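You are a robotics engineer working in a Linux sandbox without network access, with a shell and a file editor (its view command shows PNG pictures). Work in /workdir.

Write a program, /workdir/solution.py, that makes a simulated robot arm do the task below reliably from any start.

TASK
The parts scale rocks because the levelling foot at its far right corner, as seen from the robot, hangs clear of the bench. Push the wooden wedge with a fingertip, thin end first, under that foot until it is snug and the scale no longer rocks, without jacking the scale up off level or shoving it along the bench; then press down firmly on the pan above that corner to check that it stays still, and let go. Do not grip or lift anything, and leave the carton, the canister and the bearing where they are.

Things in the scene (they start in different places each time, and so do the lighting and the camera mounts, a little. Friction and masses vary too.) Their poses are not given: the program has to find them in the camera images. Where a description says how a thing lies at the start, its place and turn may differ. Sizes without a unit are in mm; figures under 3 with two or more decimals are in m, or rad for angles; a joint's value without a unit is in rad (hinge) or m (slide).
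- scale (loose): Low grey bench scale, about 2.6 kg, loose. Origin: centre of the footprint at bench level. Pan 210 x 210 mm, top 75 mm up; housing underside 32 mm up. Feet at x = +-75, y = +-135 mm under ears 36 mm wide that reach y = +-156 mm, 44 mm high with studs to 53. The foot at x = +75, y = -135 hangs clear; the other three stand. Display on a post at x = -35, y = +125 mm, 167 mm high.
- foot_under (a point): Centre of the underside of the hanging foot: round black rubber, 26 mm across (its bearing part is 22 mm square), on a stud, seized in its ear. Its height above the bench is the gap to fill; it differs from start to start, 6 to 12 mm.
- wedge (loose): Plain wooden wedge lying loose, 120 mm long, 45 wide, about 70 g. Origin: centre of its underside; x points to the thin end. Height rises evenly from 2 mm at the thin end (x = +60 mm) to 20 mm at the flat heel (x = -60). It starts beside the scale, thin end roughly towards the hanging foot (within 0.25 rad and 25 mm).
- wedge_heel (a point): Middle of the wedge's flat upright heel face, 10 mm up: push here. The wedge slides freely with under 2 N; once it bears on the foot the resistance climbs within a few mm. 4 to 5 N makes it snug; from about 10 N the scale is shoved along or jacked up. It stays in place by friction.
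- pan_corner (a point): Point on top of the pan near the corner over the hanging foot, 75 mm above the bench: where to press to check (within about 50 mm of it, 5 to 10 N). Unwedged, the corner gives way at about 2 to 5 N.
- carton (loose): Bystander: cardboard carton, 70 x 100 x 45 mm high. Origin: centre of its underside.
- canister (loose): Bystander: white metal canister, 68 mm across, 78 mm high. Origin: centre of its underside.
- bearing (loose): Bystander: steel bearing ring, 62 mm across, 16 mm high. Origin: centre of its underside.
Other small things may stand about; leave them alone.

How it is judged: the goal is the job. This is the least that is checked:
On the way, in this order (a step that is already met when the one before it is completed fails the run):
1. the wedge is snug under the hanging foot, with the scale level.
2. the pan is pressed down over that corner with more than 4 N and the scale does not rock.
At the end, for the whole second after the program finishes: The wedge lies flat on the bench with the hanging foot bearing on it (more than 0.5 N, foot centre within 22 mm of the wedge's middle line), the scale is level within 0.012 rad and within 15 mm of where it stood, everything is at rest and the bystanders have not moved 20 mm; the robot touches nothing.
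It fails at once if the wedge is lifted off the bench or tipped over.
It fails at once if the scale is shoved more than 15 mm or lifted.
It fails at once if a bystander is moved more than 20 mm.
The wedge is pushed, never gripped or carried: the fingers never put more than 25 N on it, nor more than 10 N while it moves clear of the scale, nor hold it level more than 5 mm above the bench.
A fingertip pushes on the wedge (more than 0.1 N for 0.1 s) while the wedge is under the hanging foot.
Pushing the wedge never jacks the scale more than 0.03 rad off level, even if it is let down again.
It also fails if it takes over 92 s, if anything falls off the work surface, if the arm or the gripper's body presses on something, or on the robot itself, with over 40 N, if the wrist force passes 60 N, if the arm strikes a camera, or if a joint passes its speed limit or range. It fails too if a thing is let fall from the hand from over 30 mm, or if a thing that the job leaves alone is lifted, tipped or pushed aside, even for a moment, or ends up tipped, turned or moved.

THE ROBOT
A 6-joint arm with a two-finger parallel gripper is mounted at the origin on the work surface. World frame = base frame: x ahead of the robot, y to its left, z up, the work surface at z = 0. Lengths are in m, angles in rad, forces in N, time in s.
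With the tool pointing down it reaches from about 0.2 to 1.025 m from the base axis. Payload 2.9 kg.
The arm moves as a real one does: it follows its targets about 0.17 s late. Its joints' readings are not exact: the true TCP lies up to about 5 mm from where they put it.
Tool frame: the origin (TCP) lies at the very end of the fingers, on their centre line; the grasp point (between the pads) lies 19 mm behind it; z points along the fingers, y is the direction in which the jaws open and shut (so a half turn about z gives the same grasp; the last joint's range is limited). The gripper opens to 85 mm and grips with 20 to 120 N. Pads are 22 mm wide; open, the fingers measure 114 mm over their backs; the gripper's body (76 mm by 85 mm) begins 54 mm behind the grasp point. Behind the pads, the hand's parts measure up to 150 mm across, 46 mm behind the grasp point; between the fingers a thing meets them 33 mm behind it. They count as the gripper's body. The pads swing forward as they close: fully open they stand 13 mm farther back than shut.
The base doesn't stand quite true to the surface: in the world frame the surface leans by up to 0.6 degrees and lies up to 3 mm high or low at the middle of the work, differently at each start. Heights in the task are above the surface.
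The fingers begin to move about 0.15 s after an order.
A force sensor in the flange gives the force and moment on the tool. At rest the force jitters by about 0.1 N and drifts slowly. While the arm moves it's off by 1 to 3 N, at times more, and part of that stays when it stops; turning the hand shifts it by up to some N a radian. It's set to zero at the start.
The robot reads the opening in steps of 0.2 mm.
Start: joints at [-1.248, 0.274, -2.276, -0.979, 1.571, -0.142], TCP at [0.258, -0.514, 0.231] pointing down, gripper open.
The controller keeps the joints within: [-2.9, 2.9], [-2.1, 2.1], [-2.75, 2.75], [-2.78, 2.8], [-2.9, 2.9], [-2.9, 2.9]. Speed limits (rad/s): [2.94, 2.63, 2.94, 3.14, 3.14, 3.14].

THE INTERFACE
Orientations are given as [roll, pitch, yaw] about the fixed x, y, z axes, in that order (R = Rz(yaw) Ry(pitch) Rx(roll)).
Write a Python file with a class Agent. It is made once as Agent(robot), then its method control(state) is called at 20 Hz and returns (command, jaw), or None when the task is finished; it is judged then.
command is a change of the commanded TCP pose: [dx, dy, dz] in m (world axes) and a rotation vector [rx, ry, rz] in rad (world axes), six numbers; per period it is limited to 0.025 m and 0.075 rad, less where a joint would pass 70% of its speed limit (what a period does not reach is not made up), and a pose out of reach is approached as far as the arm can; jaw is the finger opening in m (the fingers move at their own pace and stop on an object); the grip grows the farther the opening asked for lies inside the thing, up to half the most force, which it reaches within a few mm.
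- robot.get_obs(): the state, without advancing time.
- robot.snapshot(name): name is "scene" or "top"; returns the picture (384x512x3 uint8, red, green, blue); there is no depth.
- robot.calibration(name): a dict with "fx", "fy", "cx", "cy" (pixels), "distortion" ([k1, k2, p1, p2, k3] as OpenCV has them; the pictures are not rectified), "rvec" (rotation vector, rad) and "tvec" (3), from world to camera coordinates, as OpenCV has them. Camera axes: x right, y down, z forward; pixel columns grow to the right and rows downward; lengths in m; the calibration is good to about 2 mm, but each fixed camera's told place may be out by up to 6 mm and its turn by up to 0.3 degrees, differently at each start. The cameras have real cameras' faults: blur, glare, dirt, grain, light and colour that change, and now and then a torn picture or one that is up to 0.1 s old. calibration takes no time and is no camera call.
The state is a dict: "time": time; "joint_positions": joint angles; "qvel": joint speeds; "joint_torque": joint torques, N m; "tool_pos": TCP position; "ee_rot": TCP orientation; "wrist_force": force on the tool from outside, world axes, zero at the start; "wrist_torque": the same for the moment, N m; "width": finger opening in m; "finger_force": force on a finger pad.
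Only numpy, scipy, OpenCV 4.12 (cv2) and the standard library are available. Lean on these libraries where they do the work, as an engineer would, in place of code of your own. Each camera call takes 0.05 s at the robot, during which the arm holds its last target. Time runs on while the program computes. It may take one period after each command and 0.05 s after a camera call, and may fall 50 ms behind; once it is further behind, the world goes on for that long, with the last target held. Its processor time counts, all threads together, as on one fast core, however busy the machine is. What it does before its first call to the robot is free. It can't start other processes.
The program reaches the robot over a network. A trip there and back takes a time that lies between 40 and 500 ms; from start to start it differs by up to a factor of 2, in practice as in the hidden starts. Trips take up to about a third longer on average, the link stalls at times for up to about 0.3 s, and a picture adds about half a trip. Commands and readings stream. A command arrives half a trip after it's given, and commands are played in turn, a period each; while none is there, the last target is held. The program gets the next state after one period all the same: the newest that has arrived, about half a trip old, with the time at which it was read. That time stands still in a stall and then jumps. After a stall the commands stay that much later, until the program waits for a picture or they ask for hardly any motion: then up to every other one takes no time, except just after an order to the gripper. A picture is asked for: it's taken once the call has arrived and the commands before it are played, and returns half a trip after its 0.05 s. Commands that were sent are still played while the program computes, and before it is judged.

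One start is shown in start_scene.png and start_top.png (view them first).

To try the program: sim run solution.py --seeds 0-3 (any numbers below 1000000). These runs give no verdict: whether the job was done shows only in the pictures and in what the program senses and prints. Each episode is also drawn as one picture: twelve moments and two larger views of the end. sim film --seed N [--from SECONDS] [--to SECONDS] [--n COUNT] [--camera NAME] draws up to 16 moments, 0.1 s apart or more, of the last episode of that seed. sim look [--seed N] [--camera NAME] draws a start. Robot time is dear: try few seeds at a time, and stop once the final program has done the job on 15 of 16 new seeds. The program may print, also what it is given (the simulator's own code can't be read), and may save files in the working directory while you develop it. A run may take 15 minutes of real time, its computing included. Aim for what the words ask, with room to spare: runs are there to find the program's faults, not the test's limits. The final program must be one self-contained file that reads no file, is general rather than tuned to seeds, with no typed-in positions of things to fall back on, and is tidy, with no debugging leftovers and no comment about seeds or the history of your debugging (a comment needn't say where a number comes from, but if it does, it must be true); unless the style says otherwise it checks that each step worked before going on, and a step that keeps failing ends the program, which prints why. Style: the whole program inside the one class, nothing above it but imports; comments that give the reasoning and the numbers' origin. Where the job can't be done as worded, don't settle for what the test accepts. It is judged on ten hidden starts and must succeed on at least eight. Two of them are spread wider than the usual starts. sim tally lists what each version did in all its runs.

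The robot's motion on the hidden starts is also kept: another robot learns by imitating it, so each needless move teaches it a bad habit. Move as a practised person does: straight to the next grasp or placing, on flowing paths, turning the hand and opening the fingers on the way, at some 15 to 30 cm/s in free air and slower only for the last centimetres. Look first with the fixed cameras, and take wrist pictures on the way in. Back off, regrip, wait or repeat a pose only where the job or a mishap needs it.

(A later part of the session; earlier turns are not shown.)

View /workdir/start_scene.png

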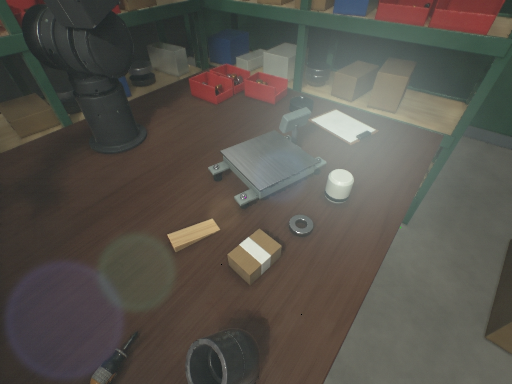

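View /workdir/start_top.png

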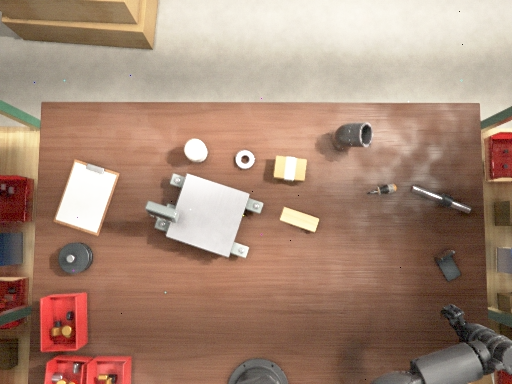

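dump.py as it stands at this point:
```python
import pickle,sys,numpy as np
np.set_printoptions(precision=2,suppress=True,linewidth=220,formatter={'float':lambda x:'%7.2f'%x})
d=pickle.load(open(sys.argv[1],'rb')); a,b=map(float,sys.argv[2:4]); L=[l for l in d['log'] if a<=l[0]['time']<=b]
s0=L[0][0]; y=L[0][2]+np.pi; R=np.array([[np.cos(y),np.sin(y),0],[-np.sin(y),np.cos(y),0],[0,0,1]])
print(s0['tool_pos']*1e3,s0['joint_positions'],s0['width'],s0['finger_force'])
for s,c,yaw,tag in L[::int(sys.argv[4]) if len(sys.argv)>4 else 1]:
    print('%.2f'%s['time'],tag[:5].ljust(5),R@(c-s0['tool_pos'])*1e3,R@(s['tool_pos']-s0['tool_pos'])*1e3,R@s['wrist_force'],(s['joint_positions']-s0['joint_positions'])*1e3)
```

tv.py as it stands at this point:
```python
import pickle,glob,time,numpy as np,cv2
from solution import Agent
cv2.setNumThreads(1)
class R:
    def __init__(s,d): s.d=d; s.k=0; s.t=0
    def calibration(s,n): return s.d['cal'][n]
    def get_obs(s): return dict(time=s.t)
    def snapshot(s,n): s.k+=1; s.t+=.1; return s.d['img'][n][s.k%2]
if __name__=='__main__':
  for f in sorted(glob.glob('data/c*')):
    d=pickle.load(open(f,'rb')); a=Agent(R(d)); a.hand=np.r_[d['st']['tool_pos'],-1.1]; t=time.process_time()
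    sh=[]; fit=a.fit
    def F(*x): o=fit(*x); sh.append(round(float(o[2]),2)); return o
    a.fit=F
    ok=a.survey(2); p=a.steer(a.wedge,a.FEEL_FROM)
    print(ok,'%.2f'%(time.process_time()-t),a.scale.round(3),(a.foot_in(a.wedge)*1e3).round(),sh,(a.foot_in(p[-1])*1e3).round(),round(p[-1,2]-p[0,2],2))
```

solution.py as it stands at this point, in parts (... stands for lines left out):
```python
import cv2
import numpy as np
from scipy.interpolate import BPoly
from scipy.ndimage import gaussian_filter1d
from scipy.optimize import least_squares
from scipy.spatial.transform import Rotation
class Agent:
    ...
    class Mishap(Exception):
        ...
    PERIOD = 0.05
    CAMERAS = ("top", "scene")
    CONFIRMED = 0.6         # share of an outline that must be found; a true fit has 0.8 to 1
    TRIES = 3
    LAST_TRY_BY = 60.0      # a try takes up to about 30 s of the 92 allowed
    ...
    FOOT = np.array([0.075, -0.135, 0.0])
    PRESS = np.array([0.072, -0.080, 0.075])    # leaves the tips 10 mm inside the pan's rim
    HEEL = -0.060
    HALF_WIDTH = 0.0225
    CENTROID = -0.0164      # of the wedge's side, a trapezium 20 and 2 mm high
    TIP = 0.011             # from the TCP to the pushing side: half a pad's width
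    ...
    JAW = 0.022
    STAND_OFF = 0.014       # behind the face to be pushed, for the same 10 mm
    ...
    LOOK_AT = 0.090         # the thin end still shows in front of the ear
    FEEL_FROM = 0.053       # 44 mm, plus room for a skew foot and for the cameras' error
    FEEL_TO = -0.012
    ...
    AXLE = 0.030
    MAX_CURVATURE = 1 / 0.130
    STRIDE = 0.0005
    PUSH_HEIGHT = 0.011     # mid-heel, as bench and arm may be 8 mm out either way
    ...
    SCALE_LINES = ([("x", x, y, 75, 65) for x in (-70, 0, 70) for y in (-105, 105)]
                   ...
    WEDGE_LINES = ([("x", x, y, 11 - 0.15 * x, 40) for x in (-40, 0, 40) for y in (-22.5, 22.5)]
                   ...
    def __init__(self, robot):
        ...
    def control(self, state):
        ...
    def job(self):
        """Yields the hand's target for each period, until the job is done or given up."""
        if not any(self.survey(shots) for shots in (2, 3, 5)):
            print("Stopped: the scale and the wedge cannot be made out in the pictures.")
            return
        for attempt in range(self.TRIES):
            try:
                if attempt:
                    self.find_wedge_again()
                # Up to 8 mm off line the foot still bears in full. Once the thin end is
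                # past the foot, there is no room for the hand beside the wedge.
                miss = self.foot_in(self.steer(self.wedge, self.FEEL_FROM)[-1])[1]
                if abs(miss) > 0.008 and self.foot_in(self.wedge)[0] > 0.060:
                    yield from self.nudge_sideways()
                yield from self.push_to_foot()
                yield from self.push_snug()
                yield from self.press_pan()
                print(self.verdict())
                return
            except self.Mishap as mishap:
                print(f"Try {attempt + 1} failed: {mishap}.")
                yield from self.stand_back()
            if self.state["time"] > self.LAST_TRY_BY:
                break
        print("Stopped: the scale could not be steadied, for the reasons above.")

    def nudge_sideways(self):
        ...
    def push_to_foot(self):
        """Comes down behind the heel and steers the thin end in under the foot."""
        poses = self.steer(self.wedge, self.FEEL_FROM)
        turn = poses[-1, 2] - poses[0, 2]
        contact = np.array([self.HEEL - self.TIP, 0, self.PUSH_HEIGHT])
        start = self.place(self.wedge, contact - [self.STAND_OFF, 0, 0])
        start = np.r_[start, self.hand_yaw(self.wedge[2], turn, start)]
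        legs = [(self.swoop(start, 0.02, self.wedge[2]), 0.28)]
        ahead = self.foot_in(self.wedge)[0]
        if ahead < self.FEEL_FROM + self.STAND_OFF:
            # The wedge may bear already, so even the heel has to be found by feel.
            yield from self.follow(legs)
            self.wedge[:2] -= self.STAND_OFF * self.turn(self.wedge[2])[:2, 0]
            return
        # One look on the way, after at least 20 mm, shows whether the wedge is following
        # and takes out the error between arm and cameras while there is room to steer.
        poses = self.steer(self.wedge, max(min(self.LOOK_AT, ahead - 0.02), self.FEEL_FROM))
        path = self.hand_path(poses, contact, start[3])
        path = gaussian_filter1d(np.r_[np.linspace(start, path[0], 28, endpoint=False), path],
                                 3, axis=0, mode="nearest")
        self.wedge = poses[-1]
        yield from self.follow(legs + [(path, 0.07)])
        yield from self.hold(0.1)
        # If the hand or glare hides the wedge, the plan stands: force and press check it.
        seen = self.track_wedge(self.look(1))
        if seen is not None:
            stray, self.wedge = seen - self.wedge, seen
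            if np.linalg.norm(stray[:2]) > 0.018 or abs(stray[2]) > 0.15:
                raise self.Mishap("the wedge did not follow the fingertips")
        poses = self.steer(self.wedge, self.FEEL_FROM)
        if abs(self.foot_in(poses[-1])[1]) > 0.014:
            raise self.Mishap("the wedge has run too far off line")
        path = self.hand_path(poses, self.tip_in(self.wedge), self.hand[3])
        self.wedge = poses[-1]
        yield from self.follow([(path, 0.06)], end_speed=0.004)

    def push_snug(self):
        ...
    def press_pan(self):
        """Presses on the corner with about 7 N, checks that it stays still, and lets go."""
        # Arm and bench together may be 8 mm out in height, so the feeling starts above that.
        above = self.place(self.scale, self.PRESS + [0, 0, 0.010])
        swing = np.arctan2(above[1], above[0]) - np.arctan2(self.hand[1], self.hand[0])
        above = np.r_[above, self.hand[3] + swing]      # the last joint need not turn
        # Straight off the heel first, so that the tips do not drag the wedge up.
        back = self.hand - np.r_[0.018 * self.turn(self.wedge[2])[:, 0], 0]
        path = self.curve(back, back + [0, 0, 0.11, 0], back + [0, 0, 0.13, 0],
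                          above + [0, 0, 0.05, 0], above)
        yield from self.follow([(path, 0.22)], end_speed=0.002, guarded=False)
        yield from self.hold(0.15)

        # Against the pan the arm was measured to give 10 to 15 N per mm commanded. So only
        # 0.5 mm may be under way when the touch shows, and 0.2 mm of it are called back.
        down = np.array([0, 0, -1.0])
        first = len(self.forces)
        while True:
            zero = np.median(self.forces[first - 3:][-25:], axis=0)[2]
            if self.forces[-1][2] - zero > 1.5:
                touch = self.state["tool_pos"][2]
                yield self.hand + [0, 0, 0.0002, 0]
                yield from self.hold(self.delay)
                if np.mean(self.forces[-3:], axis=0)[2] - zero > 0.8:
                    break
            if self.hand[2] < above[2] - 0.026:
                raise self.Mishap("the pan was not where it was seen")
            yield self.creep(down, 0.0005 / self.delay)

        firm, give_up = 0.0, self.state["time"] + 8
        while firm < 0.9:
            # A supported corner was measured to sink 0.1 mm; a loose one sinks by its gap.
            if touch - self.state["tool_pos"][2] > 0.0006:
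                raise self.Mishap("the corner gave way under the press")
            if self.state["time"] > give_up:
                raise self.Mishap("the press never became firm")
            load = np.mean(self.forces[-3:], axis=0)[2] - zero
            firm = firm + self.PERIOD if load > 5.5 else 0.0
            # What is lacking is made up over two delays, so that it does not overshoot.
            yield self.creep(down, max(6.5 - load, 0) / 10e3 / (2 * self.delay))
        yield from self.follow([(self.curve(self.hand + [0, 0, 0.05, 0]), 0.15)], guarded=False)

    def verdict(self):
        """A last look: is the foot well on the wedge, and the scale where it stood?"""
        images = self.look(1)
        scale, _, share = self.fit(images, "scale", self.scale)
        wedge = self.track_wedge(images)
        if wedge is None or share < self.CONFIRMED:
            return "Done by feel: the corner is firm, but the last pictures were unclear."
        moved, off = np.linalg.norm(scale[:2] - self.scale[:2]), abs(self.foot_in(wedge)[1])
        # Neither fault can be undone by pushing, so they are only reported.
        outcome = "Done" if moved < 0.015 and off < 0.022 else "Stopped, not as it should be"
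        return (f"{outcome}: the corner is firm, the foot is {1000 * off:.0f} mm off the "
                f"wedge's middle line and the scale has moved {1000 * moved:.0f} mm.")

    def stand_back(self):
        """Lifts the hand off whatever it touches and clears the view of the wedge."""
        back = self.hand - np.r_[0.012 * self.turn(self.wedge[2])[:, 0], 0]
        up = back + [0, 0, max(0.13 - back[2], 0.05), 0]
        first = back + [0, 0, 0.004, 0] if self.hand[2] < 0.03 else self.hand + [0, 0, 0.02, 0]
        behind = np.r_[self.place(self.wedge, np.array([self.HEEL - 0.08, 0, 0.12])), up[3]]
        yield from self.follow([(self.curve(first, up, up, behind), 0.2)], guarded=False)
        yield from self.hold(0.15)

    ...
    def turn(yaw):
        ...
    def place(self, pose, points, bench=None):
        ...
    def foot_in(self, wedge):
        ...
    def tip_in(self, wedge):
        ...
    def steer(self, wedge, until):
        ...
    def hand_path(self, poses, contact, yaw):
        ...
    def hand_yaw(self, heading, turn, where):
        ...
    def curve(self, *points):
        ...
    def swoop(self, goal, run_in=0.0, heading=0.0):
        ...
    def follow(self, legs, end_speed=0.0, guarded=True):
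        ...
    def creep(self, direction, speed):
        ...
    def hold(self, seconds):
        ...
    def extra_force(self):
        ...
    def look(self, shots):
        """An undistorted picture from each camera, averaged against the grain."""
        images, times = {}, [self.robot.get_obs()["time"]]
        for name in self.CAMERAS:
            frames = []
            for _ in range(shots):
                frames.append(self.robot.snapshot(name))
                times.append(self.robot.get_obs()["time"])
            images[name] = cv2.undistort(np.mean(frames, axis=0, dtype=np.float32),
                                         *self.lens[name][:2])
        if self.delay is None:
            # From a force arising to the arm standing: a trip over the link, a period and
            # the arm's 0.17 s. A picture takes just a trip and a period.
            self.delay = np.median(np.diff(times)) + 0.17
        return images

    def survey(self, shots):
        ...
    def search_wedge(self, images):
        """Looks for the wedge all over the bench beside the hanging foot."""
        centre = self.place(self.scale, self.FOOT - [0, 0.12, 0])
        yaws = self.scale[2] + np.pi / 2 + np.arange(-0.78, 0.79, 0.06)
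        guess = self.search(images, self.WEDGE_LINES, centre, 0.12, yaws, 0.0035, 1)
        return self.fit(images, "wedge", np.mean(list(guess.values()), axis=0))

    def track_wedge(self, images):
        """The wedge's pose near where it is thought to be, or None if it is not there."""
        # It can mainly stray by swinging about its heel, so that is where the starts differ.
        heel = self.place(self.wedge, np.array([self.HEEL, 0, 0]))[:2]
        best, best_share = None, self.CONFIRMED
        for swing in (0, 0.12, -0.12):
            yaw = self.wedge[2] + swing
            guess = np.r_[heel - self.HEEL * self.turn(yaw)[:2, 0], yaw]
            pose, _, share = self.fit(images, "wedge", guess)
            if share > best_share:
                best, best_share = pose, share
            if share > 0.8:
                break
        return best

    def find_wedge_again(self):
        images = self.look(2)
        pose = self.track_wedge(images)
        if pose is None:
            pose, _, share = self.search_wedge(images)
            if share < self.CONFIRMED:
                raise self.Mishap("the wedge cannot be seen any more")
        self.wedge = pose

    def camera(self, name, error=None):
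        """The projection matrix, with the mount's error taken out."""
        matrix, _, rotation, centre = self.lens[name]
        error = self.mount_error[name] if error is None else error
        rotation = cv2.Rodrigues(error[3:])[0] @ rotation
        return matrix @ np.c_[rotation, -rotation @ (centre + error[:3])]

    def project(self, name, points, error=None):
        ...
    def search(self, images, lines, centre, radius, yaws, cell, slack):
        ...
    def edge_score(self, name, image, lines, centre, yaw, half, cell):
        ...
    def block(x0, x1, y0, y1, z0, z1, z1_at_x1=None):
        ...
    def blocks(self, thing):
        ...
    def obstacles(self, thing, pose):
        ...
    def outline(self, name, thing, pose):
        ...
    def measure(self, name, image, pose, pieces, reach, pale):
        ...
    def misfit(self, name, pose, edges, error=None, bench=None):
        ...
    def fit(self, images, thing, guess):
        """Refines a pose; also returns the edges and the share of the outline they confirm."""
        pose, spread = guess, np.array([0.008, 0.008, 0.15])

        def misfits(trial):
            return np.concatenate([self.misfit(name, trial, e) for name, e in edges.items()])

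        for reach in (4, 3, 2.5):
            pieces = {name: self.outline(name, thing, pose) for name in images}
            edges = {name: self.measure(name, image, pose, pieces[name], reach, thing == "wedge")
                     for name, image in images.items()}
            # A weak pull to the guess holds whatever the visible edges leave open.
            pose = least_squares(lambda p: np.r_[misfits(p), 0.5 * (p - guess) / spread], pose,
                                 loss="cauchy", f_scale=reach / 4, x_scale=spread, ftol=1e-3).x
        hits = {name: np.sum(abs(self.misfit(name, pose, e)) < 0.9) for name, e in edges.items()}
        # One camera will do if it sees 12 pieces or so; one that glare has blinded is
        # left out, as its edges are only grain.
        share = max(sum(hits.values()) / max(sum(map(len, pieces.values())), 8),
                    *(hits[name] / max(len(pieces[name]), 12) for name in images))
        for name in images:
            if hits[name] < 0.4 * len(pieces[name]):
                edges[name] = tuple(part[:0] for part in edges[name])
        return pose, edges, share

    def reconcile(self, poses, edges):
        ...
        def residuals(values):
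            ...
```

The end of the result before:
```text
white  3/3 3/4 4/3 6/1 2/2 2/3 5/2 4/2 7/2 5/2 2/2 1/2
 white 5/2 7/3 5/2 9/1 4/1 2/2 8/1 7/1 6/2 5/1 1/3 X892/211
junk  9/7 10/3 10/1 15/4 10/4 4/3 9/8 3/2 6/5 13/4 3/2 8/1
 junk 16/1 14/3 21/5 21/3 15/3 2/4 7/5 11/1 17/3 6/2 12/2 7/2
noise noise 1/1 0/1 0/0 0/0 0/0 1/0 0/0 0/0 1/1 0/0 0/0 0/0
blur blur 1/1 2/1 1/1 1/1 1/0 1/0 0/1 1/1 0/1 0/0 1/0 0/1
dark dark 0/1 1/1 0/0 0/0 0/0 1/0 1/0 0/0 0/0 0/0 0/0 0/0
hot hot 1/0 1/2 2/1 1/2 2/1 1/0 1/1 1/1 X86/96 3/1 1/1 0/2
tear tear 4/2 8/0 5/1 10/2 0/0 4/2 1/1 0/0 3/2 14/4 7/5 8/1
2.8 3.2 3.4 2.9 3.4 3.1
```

```bash
cd /workdir; python3 - <<'E'
import pickle,glob,numpy as np,cv2
def shifts(a,b,rows):
    a,b=[cv2.GaussianBlur(x.astype(np.float32).mean(2),(0,0),1) for x in(a,b)]; a,b=[np.diff(x,axis=1) for x in(a,b)]
    return [int(np.argmax([(a[r:r+8]*np.roll(b[r:r+8],s,1)).sum() for s in range(-20,21)])-20) for r in rows]
n=0
for f in sorted(glob.glob('data/c*')):
    d=pickle.load(open(f,'rb'))
    for c,(a,b) in d['img'].items():
        s=shifts(a,b,range(0,384,8)); n+=1
        if np.count_nonzero(s)>0: print(f,c,s)
print(n)
E
```

```text
data/c1799219861498309294.pkl top [-1, -1, 0, 0, 0, 0, 0, 1, 0, 0, 0, 4, 0, 0, 0, 0, 0, 0, 0, 0, 0, 0, 0, 0, 0, 0, 0, 0, 0, 0, 0, 0, 0, 0, 0, 0, 0, 0, 0, 0, 0, 0, 0, 0, 0, 0, 0, 0]
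24
```

```bash
cd /workdir; python3 - <<'E'
s=open('solution.py').read()
def rep(a,b):
    global s
    assert s.count(a)==1,a
    s=s.replace(a,b)
rep("in (2, 3, 5)","in (3, 5, 7)")
rep('''from each camera, averaged against the grain."""''','''from each camera; the median removes grain and tears."""''')
rep('''cv2.undistort(np.mean(frames, axis=0, dtype=np.float32),
                                         *self.lens[name][:2])''','''cv2.undistort(np.median(np.float32(frames), axis=0),
                                         *self.lens[name][:2])''')
rep("hits[name] < 0.4 *","hits[name] < 0.5 *")
rep('''        images = self.look(2)
        pose = self.track''','''        images = self.look(1)
        pose = self.track''')
rep('''        if pose is None:
            pose, _, share = self.search_wedge(images)''','''        if pose is None:
            pose, _, share = self.search_wedge(self.look(3))''')
open('solution.py','w').write(s)
E
cat > wrap3.py <<'E'
B2=Agent
class Agent(B2):
    n=0
    def push_snug(s):
        s.n+=1
        if s.n==1:
            print('  injected: stop short'); d=s.turn(s.wedge[2])[:,0]
            for i in range(40): yield s.creep(d,.005)
            s.wedge[:2]+=d[:2]*.01
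        else: yield from B2.push_snug(s)
    def press_pan(s):
        s.tag='press'
        yield from (Base.press_pan(s) if s.n==1 else B2.press_pan(s))
E
cat > wrap4.py <<'E'
B2=Agent
class Agent(B2):
    def survey(s,k):
        ok=B2.survey(s,k); s.wedge[:2]+=.024*s.turn(s.wedge[2])[:2,1]; print('  injected: 24 mm off'); return ok
E
cat solution.py wrap.py wrap3.py > dev.py; sim run dev.py --seeds 4; cat solution.py wrap.py wrap4.py > dev.py; sim run dev.py --seeds 7
```

```text
seed 4: ran (18.03 s, 0.72 s of it while the program computed)
  peaks (forces smoothed over 0.04 s; joint_speed as a share of its limit): {'wrist_N': 13.67, 'joint_speed': 0.32}
  printed:
    survey True [ 0.52   0.164 -0.365] foot [114. -27.] rel 0.19 delay 0.28
     track push pred [ 89.9 -11.7] ('seen', array([94. , -6.9]), 'dyaw -0.006', 'rel -0.04') (np.float64(1.0), [7, 9])
      injected: stop short
     track press pred [42.9 -0.3] ('seen', array([44.5, -0.7]), 'dyaw -0.019', 'rel -0.20') (np.float64(1.0), [7, 9])
    Done: the corner is firm, the foot is 1 mm off the wedge's middle line and the scale has moved 0 mm.
    520_164
seed 4 drawn, picture: /workdir/pics/film_24_4.png
1 run
seed 7: ran (27.47 s, 1.23 s of it while the program computed)
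  peaks (forces smoothed over 0.04 s; joint_speed as a share of its limit): {'wrist_N': 1.64, 'joint_speed': 0.27}
  printed:
    survey True [ 0.597  0.236 -0.284] foot [166.  -5.] rel 0.15 delay 0.28
      injected: 24 mm off
     track push pred [90.  -4.4] None (np.float64(0.5), [4, 0])
    Try 1 failed: the wedge went all the way in without bearing on the foot.
     track snug pred [-12.   -0.2] None (np.float64(0.25), [3, 0])
    Try 2 failed: the wedge cannot be seen any more.
     track snug pred [-12.   -0.2] None (np.float64(0.25), [3, 0])
    Try 3 failed: the wedge cannot be seen any more.
    Stopped: the scale could not be steadied, for the reasons above.
    596_236
seed 7 drawn, picture: /workdir/pics/film_25_7.png
1 run
```

```bash
cd /workdir; python3 pl.py data/r_520_164.pkl; python3 dump.py data/r_520_164.pkl 10 17 3 | cut -c1-100
```

View /workdir/pics/film_25_7.png

```text
[ 558.88   63.39   85.11] [  -0.03    0.68   -2.39   -1.49    1.57    1.79] 0.021924000000000003 0.0
10.04 press [   0.41    0.11   -0.90] [   0.00    0.00    0.00] [   3.14    1.78    0.03] [   0.00  
10.19 press [   0.41    0.11   -1.17] [   0.07   -0.06   -0.24] [   3.32    1.57    0.20] [   0.09  
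10.34 press [   0.41    0.11   -1.44] [   0.08   -0.09   -0.49] [   3.02    1.43    0.15] [   0.12  
10.49 press [   0.41    0.11   -1.71] [   0.09   -0.08   -0.78] [   2.79    1.45    0.44] [   0.12  
10.64 press [   0.41    0.11   -1.98] [   0.09   -0.08   -1.06] [   3.23    1.50    0.38] [   0.12  
10.79 press [   0.41    0.11   -2.25] [   0.09   -0.08   -1.33] [   3.10    1.64    0.06] [   0.12  
10.94 press [   0.41    0.11   -2.52] [   0.09   -0.09   -1.60] [   3.50    1.57    0.33] [   0.12  
11.09 press [   0.41    0.11   -2.79] [   0.09   -0.08   -1.87] [   3.28    1.36    0.47] [   0.12  
11.24 press [   0.41    0.11   -3.06] [   0.09   -0.08   -2.14] [   3.37    2.02    0.39] [   0.12  
11.39 press [   0.41    0.11   -3.33] [   0.09   -0.09   -2.41] [   3.52    1.89    0.35] [   0.12  
11.54 press [   0.41    0.11   -3.60] [   0.09   -0.09   -2.68] [   3.60    2.00    0.25] [   0.12  
11.69 press [   0.41    0.11   -3.87] [   0.09   -0.09   -2.95] [   3.48    1.58    0.31] [   0.12  
11.84 press [   0.41    0.11   -4.14] [   0.09   -0.09   -3.22] [   3.47    1.27    0.54] [   0.12  
11.99 press [   0.41    0.11   -4.40] [   0.09   -0.09   -3.48] [   3.41    1.29    0.47] [   0.12  
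12.14 press [   0.41    0.11   -4.67] [   0.09   -0.08   -3.76] [   3.27    1.10    0.35] [   0.12  
12.29 press [   0.41    0.11   -4.94] [   0.09   -0.08   -4.03] [   3.54    1.11   -0.10] [   0.12  
12.44 press [   0.41    0.11   -5.21] [   0.09   -0.09   -4.29] [   3.62    1.47    0.47] [   0.12  
12.59 press [   0.41    0.11   -5.48] [   0.09   -0.10   -4.55] [   3.59    1.49    1.80] [   0.12  
12.74 press [   0.41    0.11   -5.28] [   0.09   -0.18   -4.69] [   1.07    2.44    4.51] [   0.10  
12.89 press [   0.41    0.11   -5.28] [   0.08   -0.20   -4.73] [   0.47    2.01    5.61] [   0.09  
13.04 press [   0.41    0.11   -5.31] [   0.08   -0.20   -4.73] [   0.14    1.83    5.76] [   0.10  
13.19 press [   0.41    0.11   -5.34] [   0.08   -0.20   -4.73] [  -0.02    2.23    5.64] [   0.09  
13.34 press [   0.41    0.11   -5.37] [   0.08   -0.20   -4.73] [   0.10    2.13    5.63] [   0.09  
13.49 press [   0.41    0.11   -5.41] [   0.08   -0.20   -4.73] [   0.21    2.05    5.69] [   0.09  
13.64 press [   0.41    0.11   -5.44] [   0.08   -0.20   -4.73] [   0.34    2.06    5.73] [   0.09  
13.79 press [   0.41    0.11   -5.48] [   0.08   -0.20   -4.73] [   0.12    1.92    5.58] [   0.09  
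13.94 press [   0.41    0.11   -5.51] [   0.08   -0.20   -4.73] [  -0.02    1.96    5.81] [   0.09  
14.09 press [   0.41    0.11   -5.55] [   0.08   -0.20   -4.73] [   0.14    1.86    5.69] [   0.09  
14.24 press [   0.41    0.11   -5.58] [   0.08   -0.20   -4.73] [   0.06    2.10    5.63] [   0.09  
14.39 press [   0.41    0.11   -5.62] [   0.08   -0.20   -4.73] [   0.25    2.36    5.50] [   0.09  
14.54 press [   0.41    0.11   -5.65] [   0.08   -0.20   -4.73] [   0.23    2.26    5.60] [   0.09  
14.69 press [   0.41    0.11   -5.69] [   0.08   -0.20   -4.73] [   0.19    2.04    5.56] [   0.09  
14.84 press [   0.41    0.11   -5.77] [   0.12   -0.30   -4.73] [   1.90    1.04    5.85] [   0.11  
14.99 press [   0.41    0.11   -5.78] [   0.08   -0.40   -4.98] [  -3.61   -0.43   10.90] [   0.05  
15.14 press [   0.41    0.11   -5.78] [   0.08   -0.41   -4.98] [  -3.66   -0.39   10.75] [   0.05  
15.29 press [   0.41    0.11   -5.78] [   0.08   -0.41   -4.98] [  -3.79   -0.06   10.59] [   0.05  
15.44 press [   0.41    0.11   -5.78] [   0.08   -0.41   -4.98] [  -3.70   -0.21   10.75] [   0.05  
15.59 press [   0.41    0.11   -5.78] [   0.08   -0.41   -4.98] [  -3.82   -0.17   10.60] [   0.05  
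15.74 press [   0.41    0.11   -5.78] [   0.08   -0.41   -4.98] [  -3.74   -0.15   10.70] [   0.05  
15.89 press [   0.41    0.11   -2.94] [   0.08   -0.41   -4.98] [  -3.94   -0.35   10.60] [   0.05  
16.04 press [   0.41    0.11   11.95] [   0.08   -0.41   -4.98] [  -3.78   -0.15   10.83] [   0.05  
16.19 press [   0.41    0.11   32.88] [  -0.20    1.18   -3.71] [   3.07    1.90   -0.83] [   0.11  
16.34 press [   0.41    0.11   43.51] [  -0.28    1.55   12.77] [   3.59    1.51   -1.41] [   0.12
```

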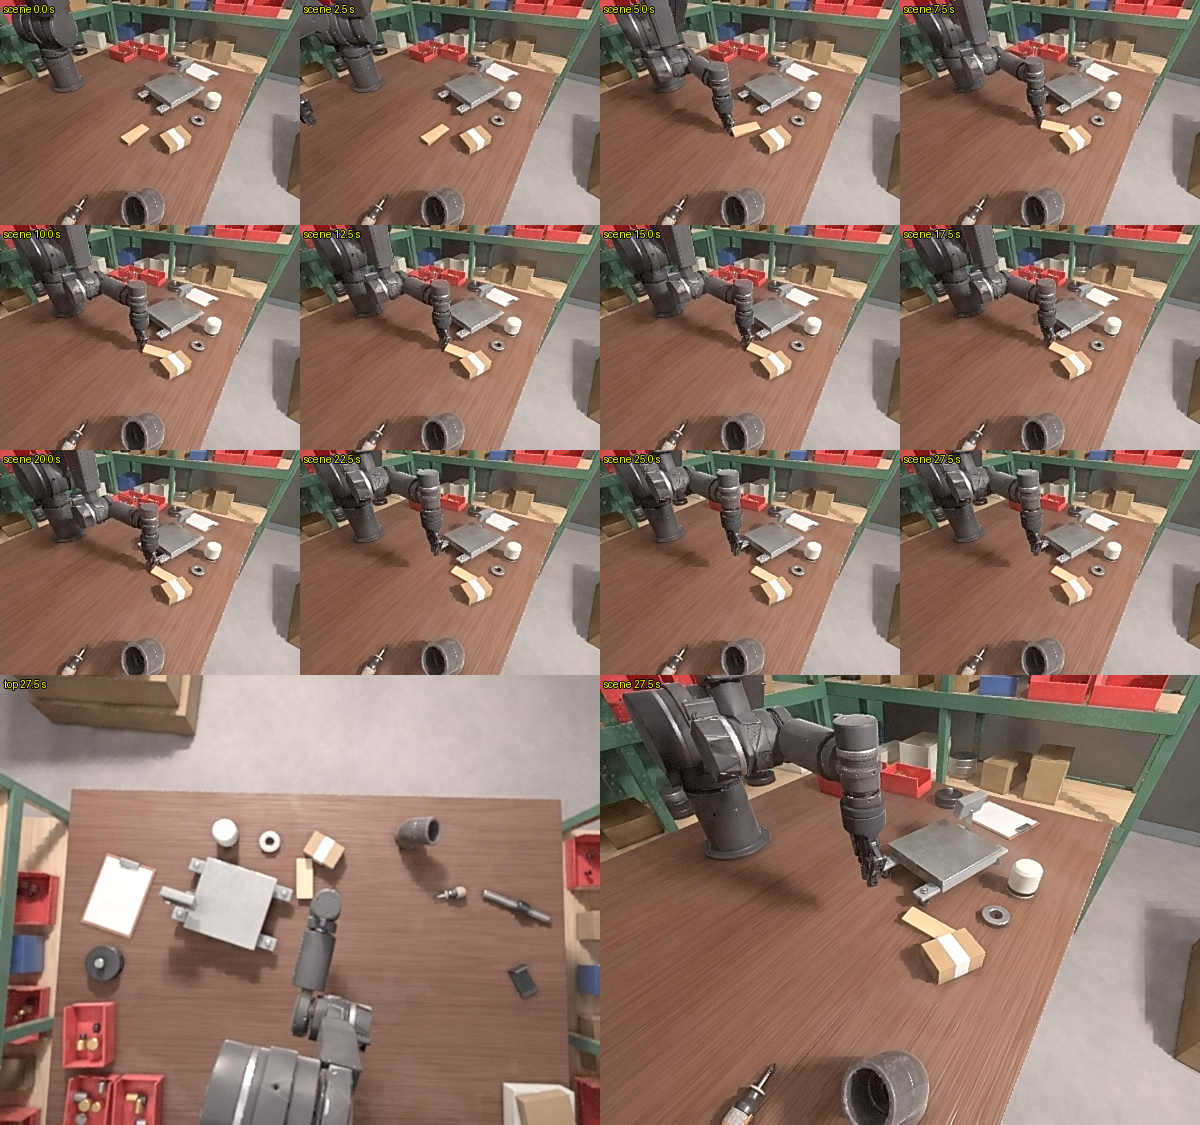

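```bash
cd /workdir; cat > t5.py <<'E'
import pickle,glob,numpy as np,sys
np.set_printoptions(precision=1,suppress=True,linewidth=220)
for f in sys.argv[1:]:
    d=pickle.load(open(f,'rb')); L=[l for l in d['log'] if l[3]=='press']
    if not L: continue
    y=d['info'][0][2]; t=np.array([[np.cos(y),-np.sin(y)],[np.sin(y),np.cos(y)]])@[.874,-.486]
    F=np.array([l[0]['wrist_force'] for l in L]); i=55+np.argmax(F[55:,2]-np.median(F[40:55,2])>2); F=F-np.median(F[i-22:i-2],0); s=slice(i,i+60,5)
    print(f,'\n Fz  ',F[s,2],'\n drag',F[s,:2]@t,'\n net ',F[s,2]-.72*F[s,:2]@t)
E
python3 t5.py data/r_*
```

```text
data/r_454_238.pkl 
 Fz   [ 2.4  7.2  7.   7.   7.3 -0. ] 
 drag [-0.7 -3.  -2.8 -2.9 -2.7  0.9] 
 net  [ 2.9  9.3  9.1  9.1  9.3 -0.7]
data/r_517_48.pkl 
 Fz   [ 2.   9.4  9.6  9.4 10.5 -0.7] 
 drag [-0.1 -5.4 -5.4 -5.5 -4.4  0.6] 
 net  [ 2.1 13.3 13.5 13.4 13.6 -1.1]
data/r_520_164.pkl 
 Fz   [ 2.7  5.2  5.5  5.1  5.3  5.4  5.3  5.   5.1  7.5 10.3 10.4] 
 drag [-1.1  1.2  1.3  1.3  1.2  1.5  1.3  1.1  1.2  3.7  5.6  5.7] 
 net  [3.5 4.3 4.5 4.1 4.4 4.3 4.4 4.3 4.2 4.8 6.3 6.3]
data/r_548_157.pkl 
 Fz   [ 2.5  6.9  7.   7.   3.  -0.9] 
 drag [-0.1 -2.4 -2.3 -2.2  2.5  0.1] 
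 net  [ 2.6  8.7  8.6  8.6  1.2 -1. ]
data/r_557_281.pkl 
 Fz   [2.6 6.4 6.5 6.4 6.2 0.5] 
 drag [-0.6 -1.9 -1.8 -1.8 -1.9 -0.6] 
 net  [3.  7.8 7.7 7.7 7.5 0.9]
data/r_611_243.pkl 
 Fz   [ 3.1  7.4  7.3  7.5  7.2 -0.9] 
 drag [-1.5 -4.2 -4.2 -4.2 -4.1  0.1] 
 net  [ 4.1 10.4 10.3 10.6 10.1 -1. ]
```

```bash
cd /workdir; python3 - <<'E'
s=open('solution.py').read()
def rep(a,b):
    global s
    assert s.count(a)==1,a
    s=s.replace(a,b)
def between(a,b,new):
    global s
    i=s.index(a); j=s.index(b,i); s=s[:i]+new+s[j:]
between("        # Against the pan the arm was","        yield from self.follow([(self.curve(self.hand + [0, 0, 0.05, 0])",'''        # Against the pan the arm was measured to give 10 to 15 N per mm commanded. So only
        # 0.5 mm may be under way when the touch shows, and 0.2 mm of it are called back.
        down = np.array([0, 0, -1.0])
        first = len(self.forces)
        while True:
            zero = np.median(self.forces[first - 3:][-25:], axis=0)
            if (self.forces[-1] - zero)[2] > 1.5:
                touch = self.state["tool_pos"][2]
                yield self.hand + [0, 0, 0.0002, 0]
                yield from self.hold(self.delay)
                if (np.mean(self.forces[-3:], axis=0) - zero)[2] > 0.8:
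                    break
            if self.hand[2] < above[2] - 0.026:
                raise self.Mishap("the pan was not where it was seen")
            yield self.creep(down, 0.0005 / self.delay)

        # A loose scale tips about the diagonal through two standing feet, 104 mm from the
        # tips and 75 mm below them. Their friction can brace it so that it hardly sinks,
        # but then the pan drags them outwards, and 75/104 of that drag cancels the press.
        # What remains has to pass the 5 N at which an unwedged corner gives way.
        outwards = self.turn(self.scale[2]) @ [135, -75, 0] / np.hypot(135, 75)
        firm, give_up = 0.0, self.state["time"] + 8
        while firm < 0.9:
            force = np.mean(self.forces[-3:], axis=0) - zero
            drag = max(force @ outwards, 0)
            # A supported corner was measured to sink 0.1 mm and not to drag outwards at all.
            if drag > 2 or touch - self.state["tool_pos"][2] > 0.0006:
                raise self.Mishap("the corner gave way under the press")
            if self.state["time"] > give_up:
                raise self.Mishap("the press never became firm")
            load = force[2] - 75 / 104 * drag
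            firm = firm + self.PERIOD if load > 5.3 else 0.0
            # What is lacking is made up over two delays, so that it does not overshoot.
            yield self.creep(down, max(6.2 - load, 0) / 10e3 / (2 * self.delay))
''')
between("    def track_wedge","    def camera(",'''    def track_wedge(self, images):
        """The wedge's pose, sought first where it should be; None if it cannot be seen."""
        # It strays mainly by swinging about its heel, so that is how the guesses differ.
        heel = self.place(self.wedge, np.array([self.HEEL, 0, 0]))[:2]
        fits = []
        for yaw in self.wedge[2] + np.array([0, 0.12, -0.12]):
            guess = np.r_[heel - self.HEEL * self.turn(yaw)[:2, 0], yaw]
            fits.append(self.fit(images, "wedge", guess))
            if fits[-1][2] > 0.8:
                break
        else:
            fits.append(self.search_wedge(images))
        pose, _, share = max(fits, key=lambda fit: fit[2])
        return pose if share > self.CONFIRMED else None

    def find_wedge_again(self):
        for shots in (1, 3):
            pose = self.track_wedge(self.look(shots))
            if pose is not None:
                self.wedge = pose
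                return
        raise self.Mishap("the wedge cannot be seen any more")

''')
rep("If the hand or glare hides the wedge, the plan stands: force and press check it.","If hand or glare hide the wedge altogether, the plan stands; the press checks it.")
rep('''        back = self.hand - np.r_[0.012 * self.turn(self.wedge[2])[:, 0], 0]
        up = back + [0, 0, max(0.13 - back[2], 0.05), 0]
        first = back + [0, 0, 0.004, 0] if self.hand[2] < 0.03 else self.hand + [0, 0, 0.02, 0]
        behind = np.r_[self.place(self.wedge, np.array([self.HEEL - 0.08, 0, 0.12])), up[3]]
        yield from self.follow([(self.curve(first, up, up, behind), 0.2)], guarded=False)
        yield from self.hold(0.15)
''','''        behind = np.r_[self.place(self.wedge, np.array([self.HEEL - 0.08, 0, 0.12])), self.hand[3]]
        # At the heel the way out is backwards; anywhere else it is straight up.
        off = self.hand - np.r_[0.012 * self.turn(self.wedge[2])[:, 0], 0] * (self.hand[2] < 0.03)
        up = np.r_[off[:2], max(off[2], 0.13), off[3]]
        yield from self.follow([(self.curve(off, up, up, behind), 0.2)], guarded=False)
        yield from self.hold(0.15)
''')
open('solution.py','w').write(s)
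E
awk 'length>100' solution.py
cat > t6.py <<'E'
from tv import *
for f in sorted(glob.glob('data/r_*')):
    d=pickle.load(open(f,'rb')); v=Agent(R(d)); v.scale,w,v.mount_error,v.bench=d['info']
    for k,pred,p in d['tr']:
        im,v.hand,tag=d['pics'][k]; im={n:i.astype(np.float32) for n,i in im.items()}; v.wedge=pred
        q=v.track_wedge(im); g,_,sh=v.search_wedge(im)
        print(f,tag,None if q is None else (v.foot_in(q)*1e3).round(),'global',(v.foot_in(g)*1e3).round(),round(sh,2))
E
python3 t6.py; cat solution.py wrap.py wrap3.py > dev.py; sim run dev.py --seeds 4
```

```text
data/r_454_238.pkl push [93.  5.] global [92.  5.] 1.0
data/r_454_238.pkl press [8. 4.] global [8. 4.] 0.91
data/r_517_48.pkl push [90.  3.] global [90.  3.] 1.0
data/r_517_48.pkl press [16.  2.] global [16.  2.] 1.0
data/r_520_164.pkl push [94. -7.] global [94. -7.] 1.0
data/r_520_164.pkl press [44. -1.] global [44. -1.] 1.0
data/r_548_157.pkl push [93.  0.] global [93.  0.] 1.0
data/r_548_157.pkl press [36.  1.] global [36.  1.] 0.94
data/r_557_281.pkl push [95.  6.] global [75.  6.] 1.0
data/r_557_281.pkl press [42.  4.] global [42.  4.] 1.0
data/r_596_236.pkl push [83. 70.] global [83. 70.] 0.85
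data/r_596_236.pkl snug None global [15. 14.] 0.33
data/r_596_236.pkl snug None global [15. 14.] 0.33
data/r_611_243.pkl nudge [105.   1.] global [105.   1.] 0.9
data/r_611_243.pkl push [86.  5.] global [86.  5.] 1.0
data/r_611_243.pkl press [15.  6.] global [15.  6.] 1.0
seed 4: ran (36.02 s, 0.73 s of it while the program computed)
  peaks (forces smoothed over 0.04 s; joint_speed as a share of its limit): {'wrist_N': 13.27, 'joint_speed': 0.36}
  printed:
    survey True [ 0.52   0.164 -0.365] foot [114. -27.] rel 0.19 delay 0.28
     track push pred [ 89.9 -11.7] ('seen', array([94. , -6.9]), 'dyaw -0.006', 'rel -0.04') (np.float64(1.0), [7, 9])
      injected: stop short
    Try 1 failed: the corner gave way under the press.
     track press pred [42.9 -0.3] ('seen', array([44.3, -1.5]), 'dyaw -0.004', 'rel -0.18') (np.float64(1.0), [8, 9])
     snug t=27.6 final [-4.9  0.2 -0.1] peak 4.9
     press zerr 5.0 sink 0.06 hold [-5.   0.3  8.7] peak 9.9 q6 1.85
     track press pred [15.7 -1.5] ('seen', array([19.7,  0.9]), 'dyaw -0.033', 'rel -0.22') (np.float64(1.0), [5, 9])
    Done: the corner is firm, the foot is 1 mm off the wedge's middle line and the scale has moved 1 mm.
    520_164
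seed 4 drawn, picture: /workdir/pics/film_26_4.png
1 run
```

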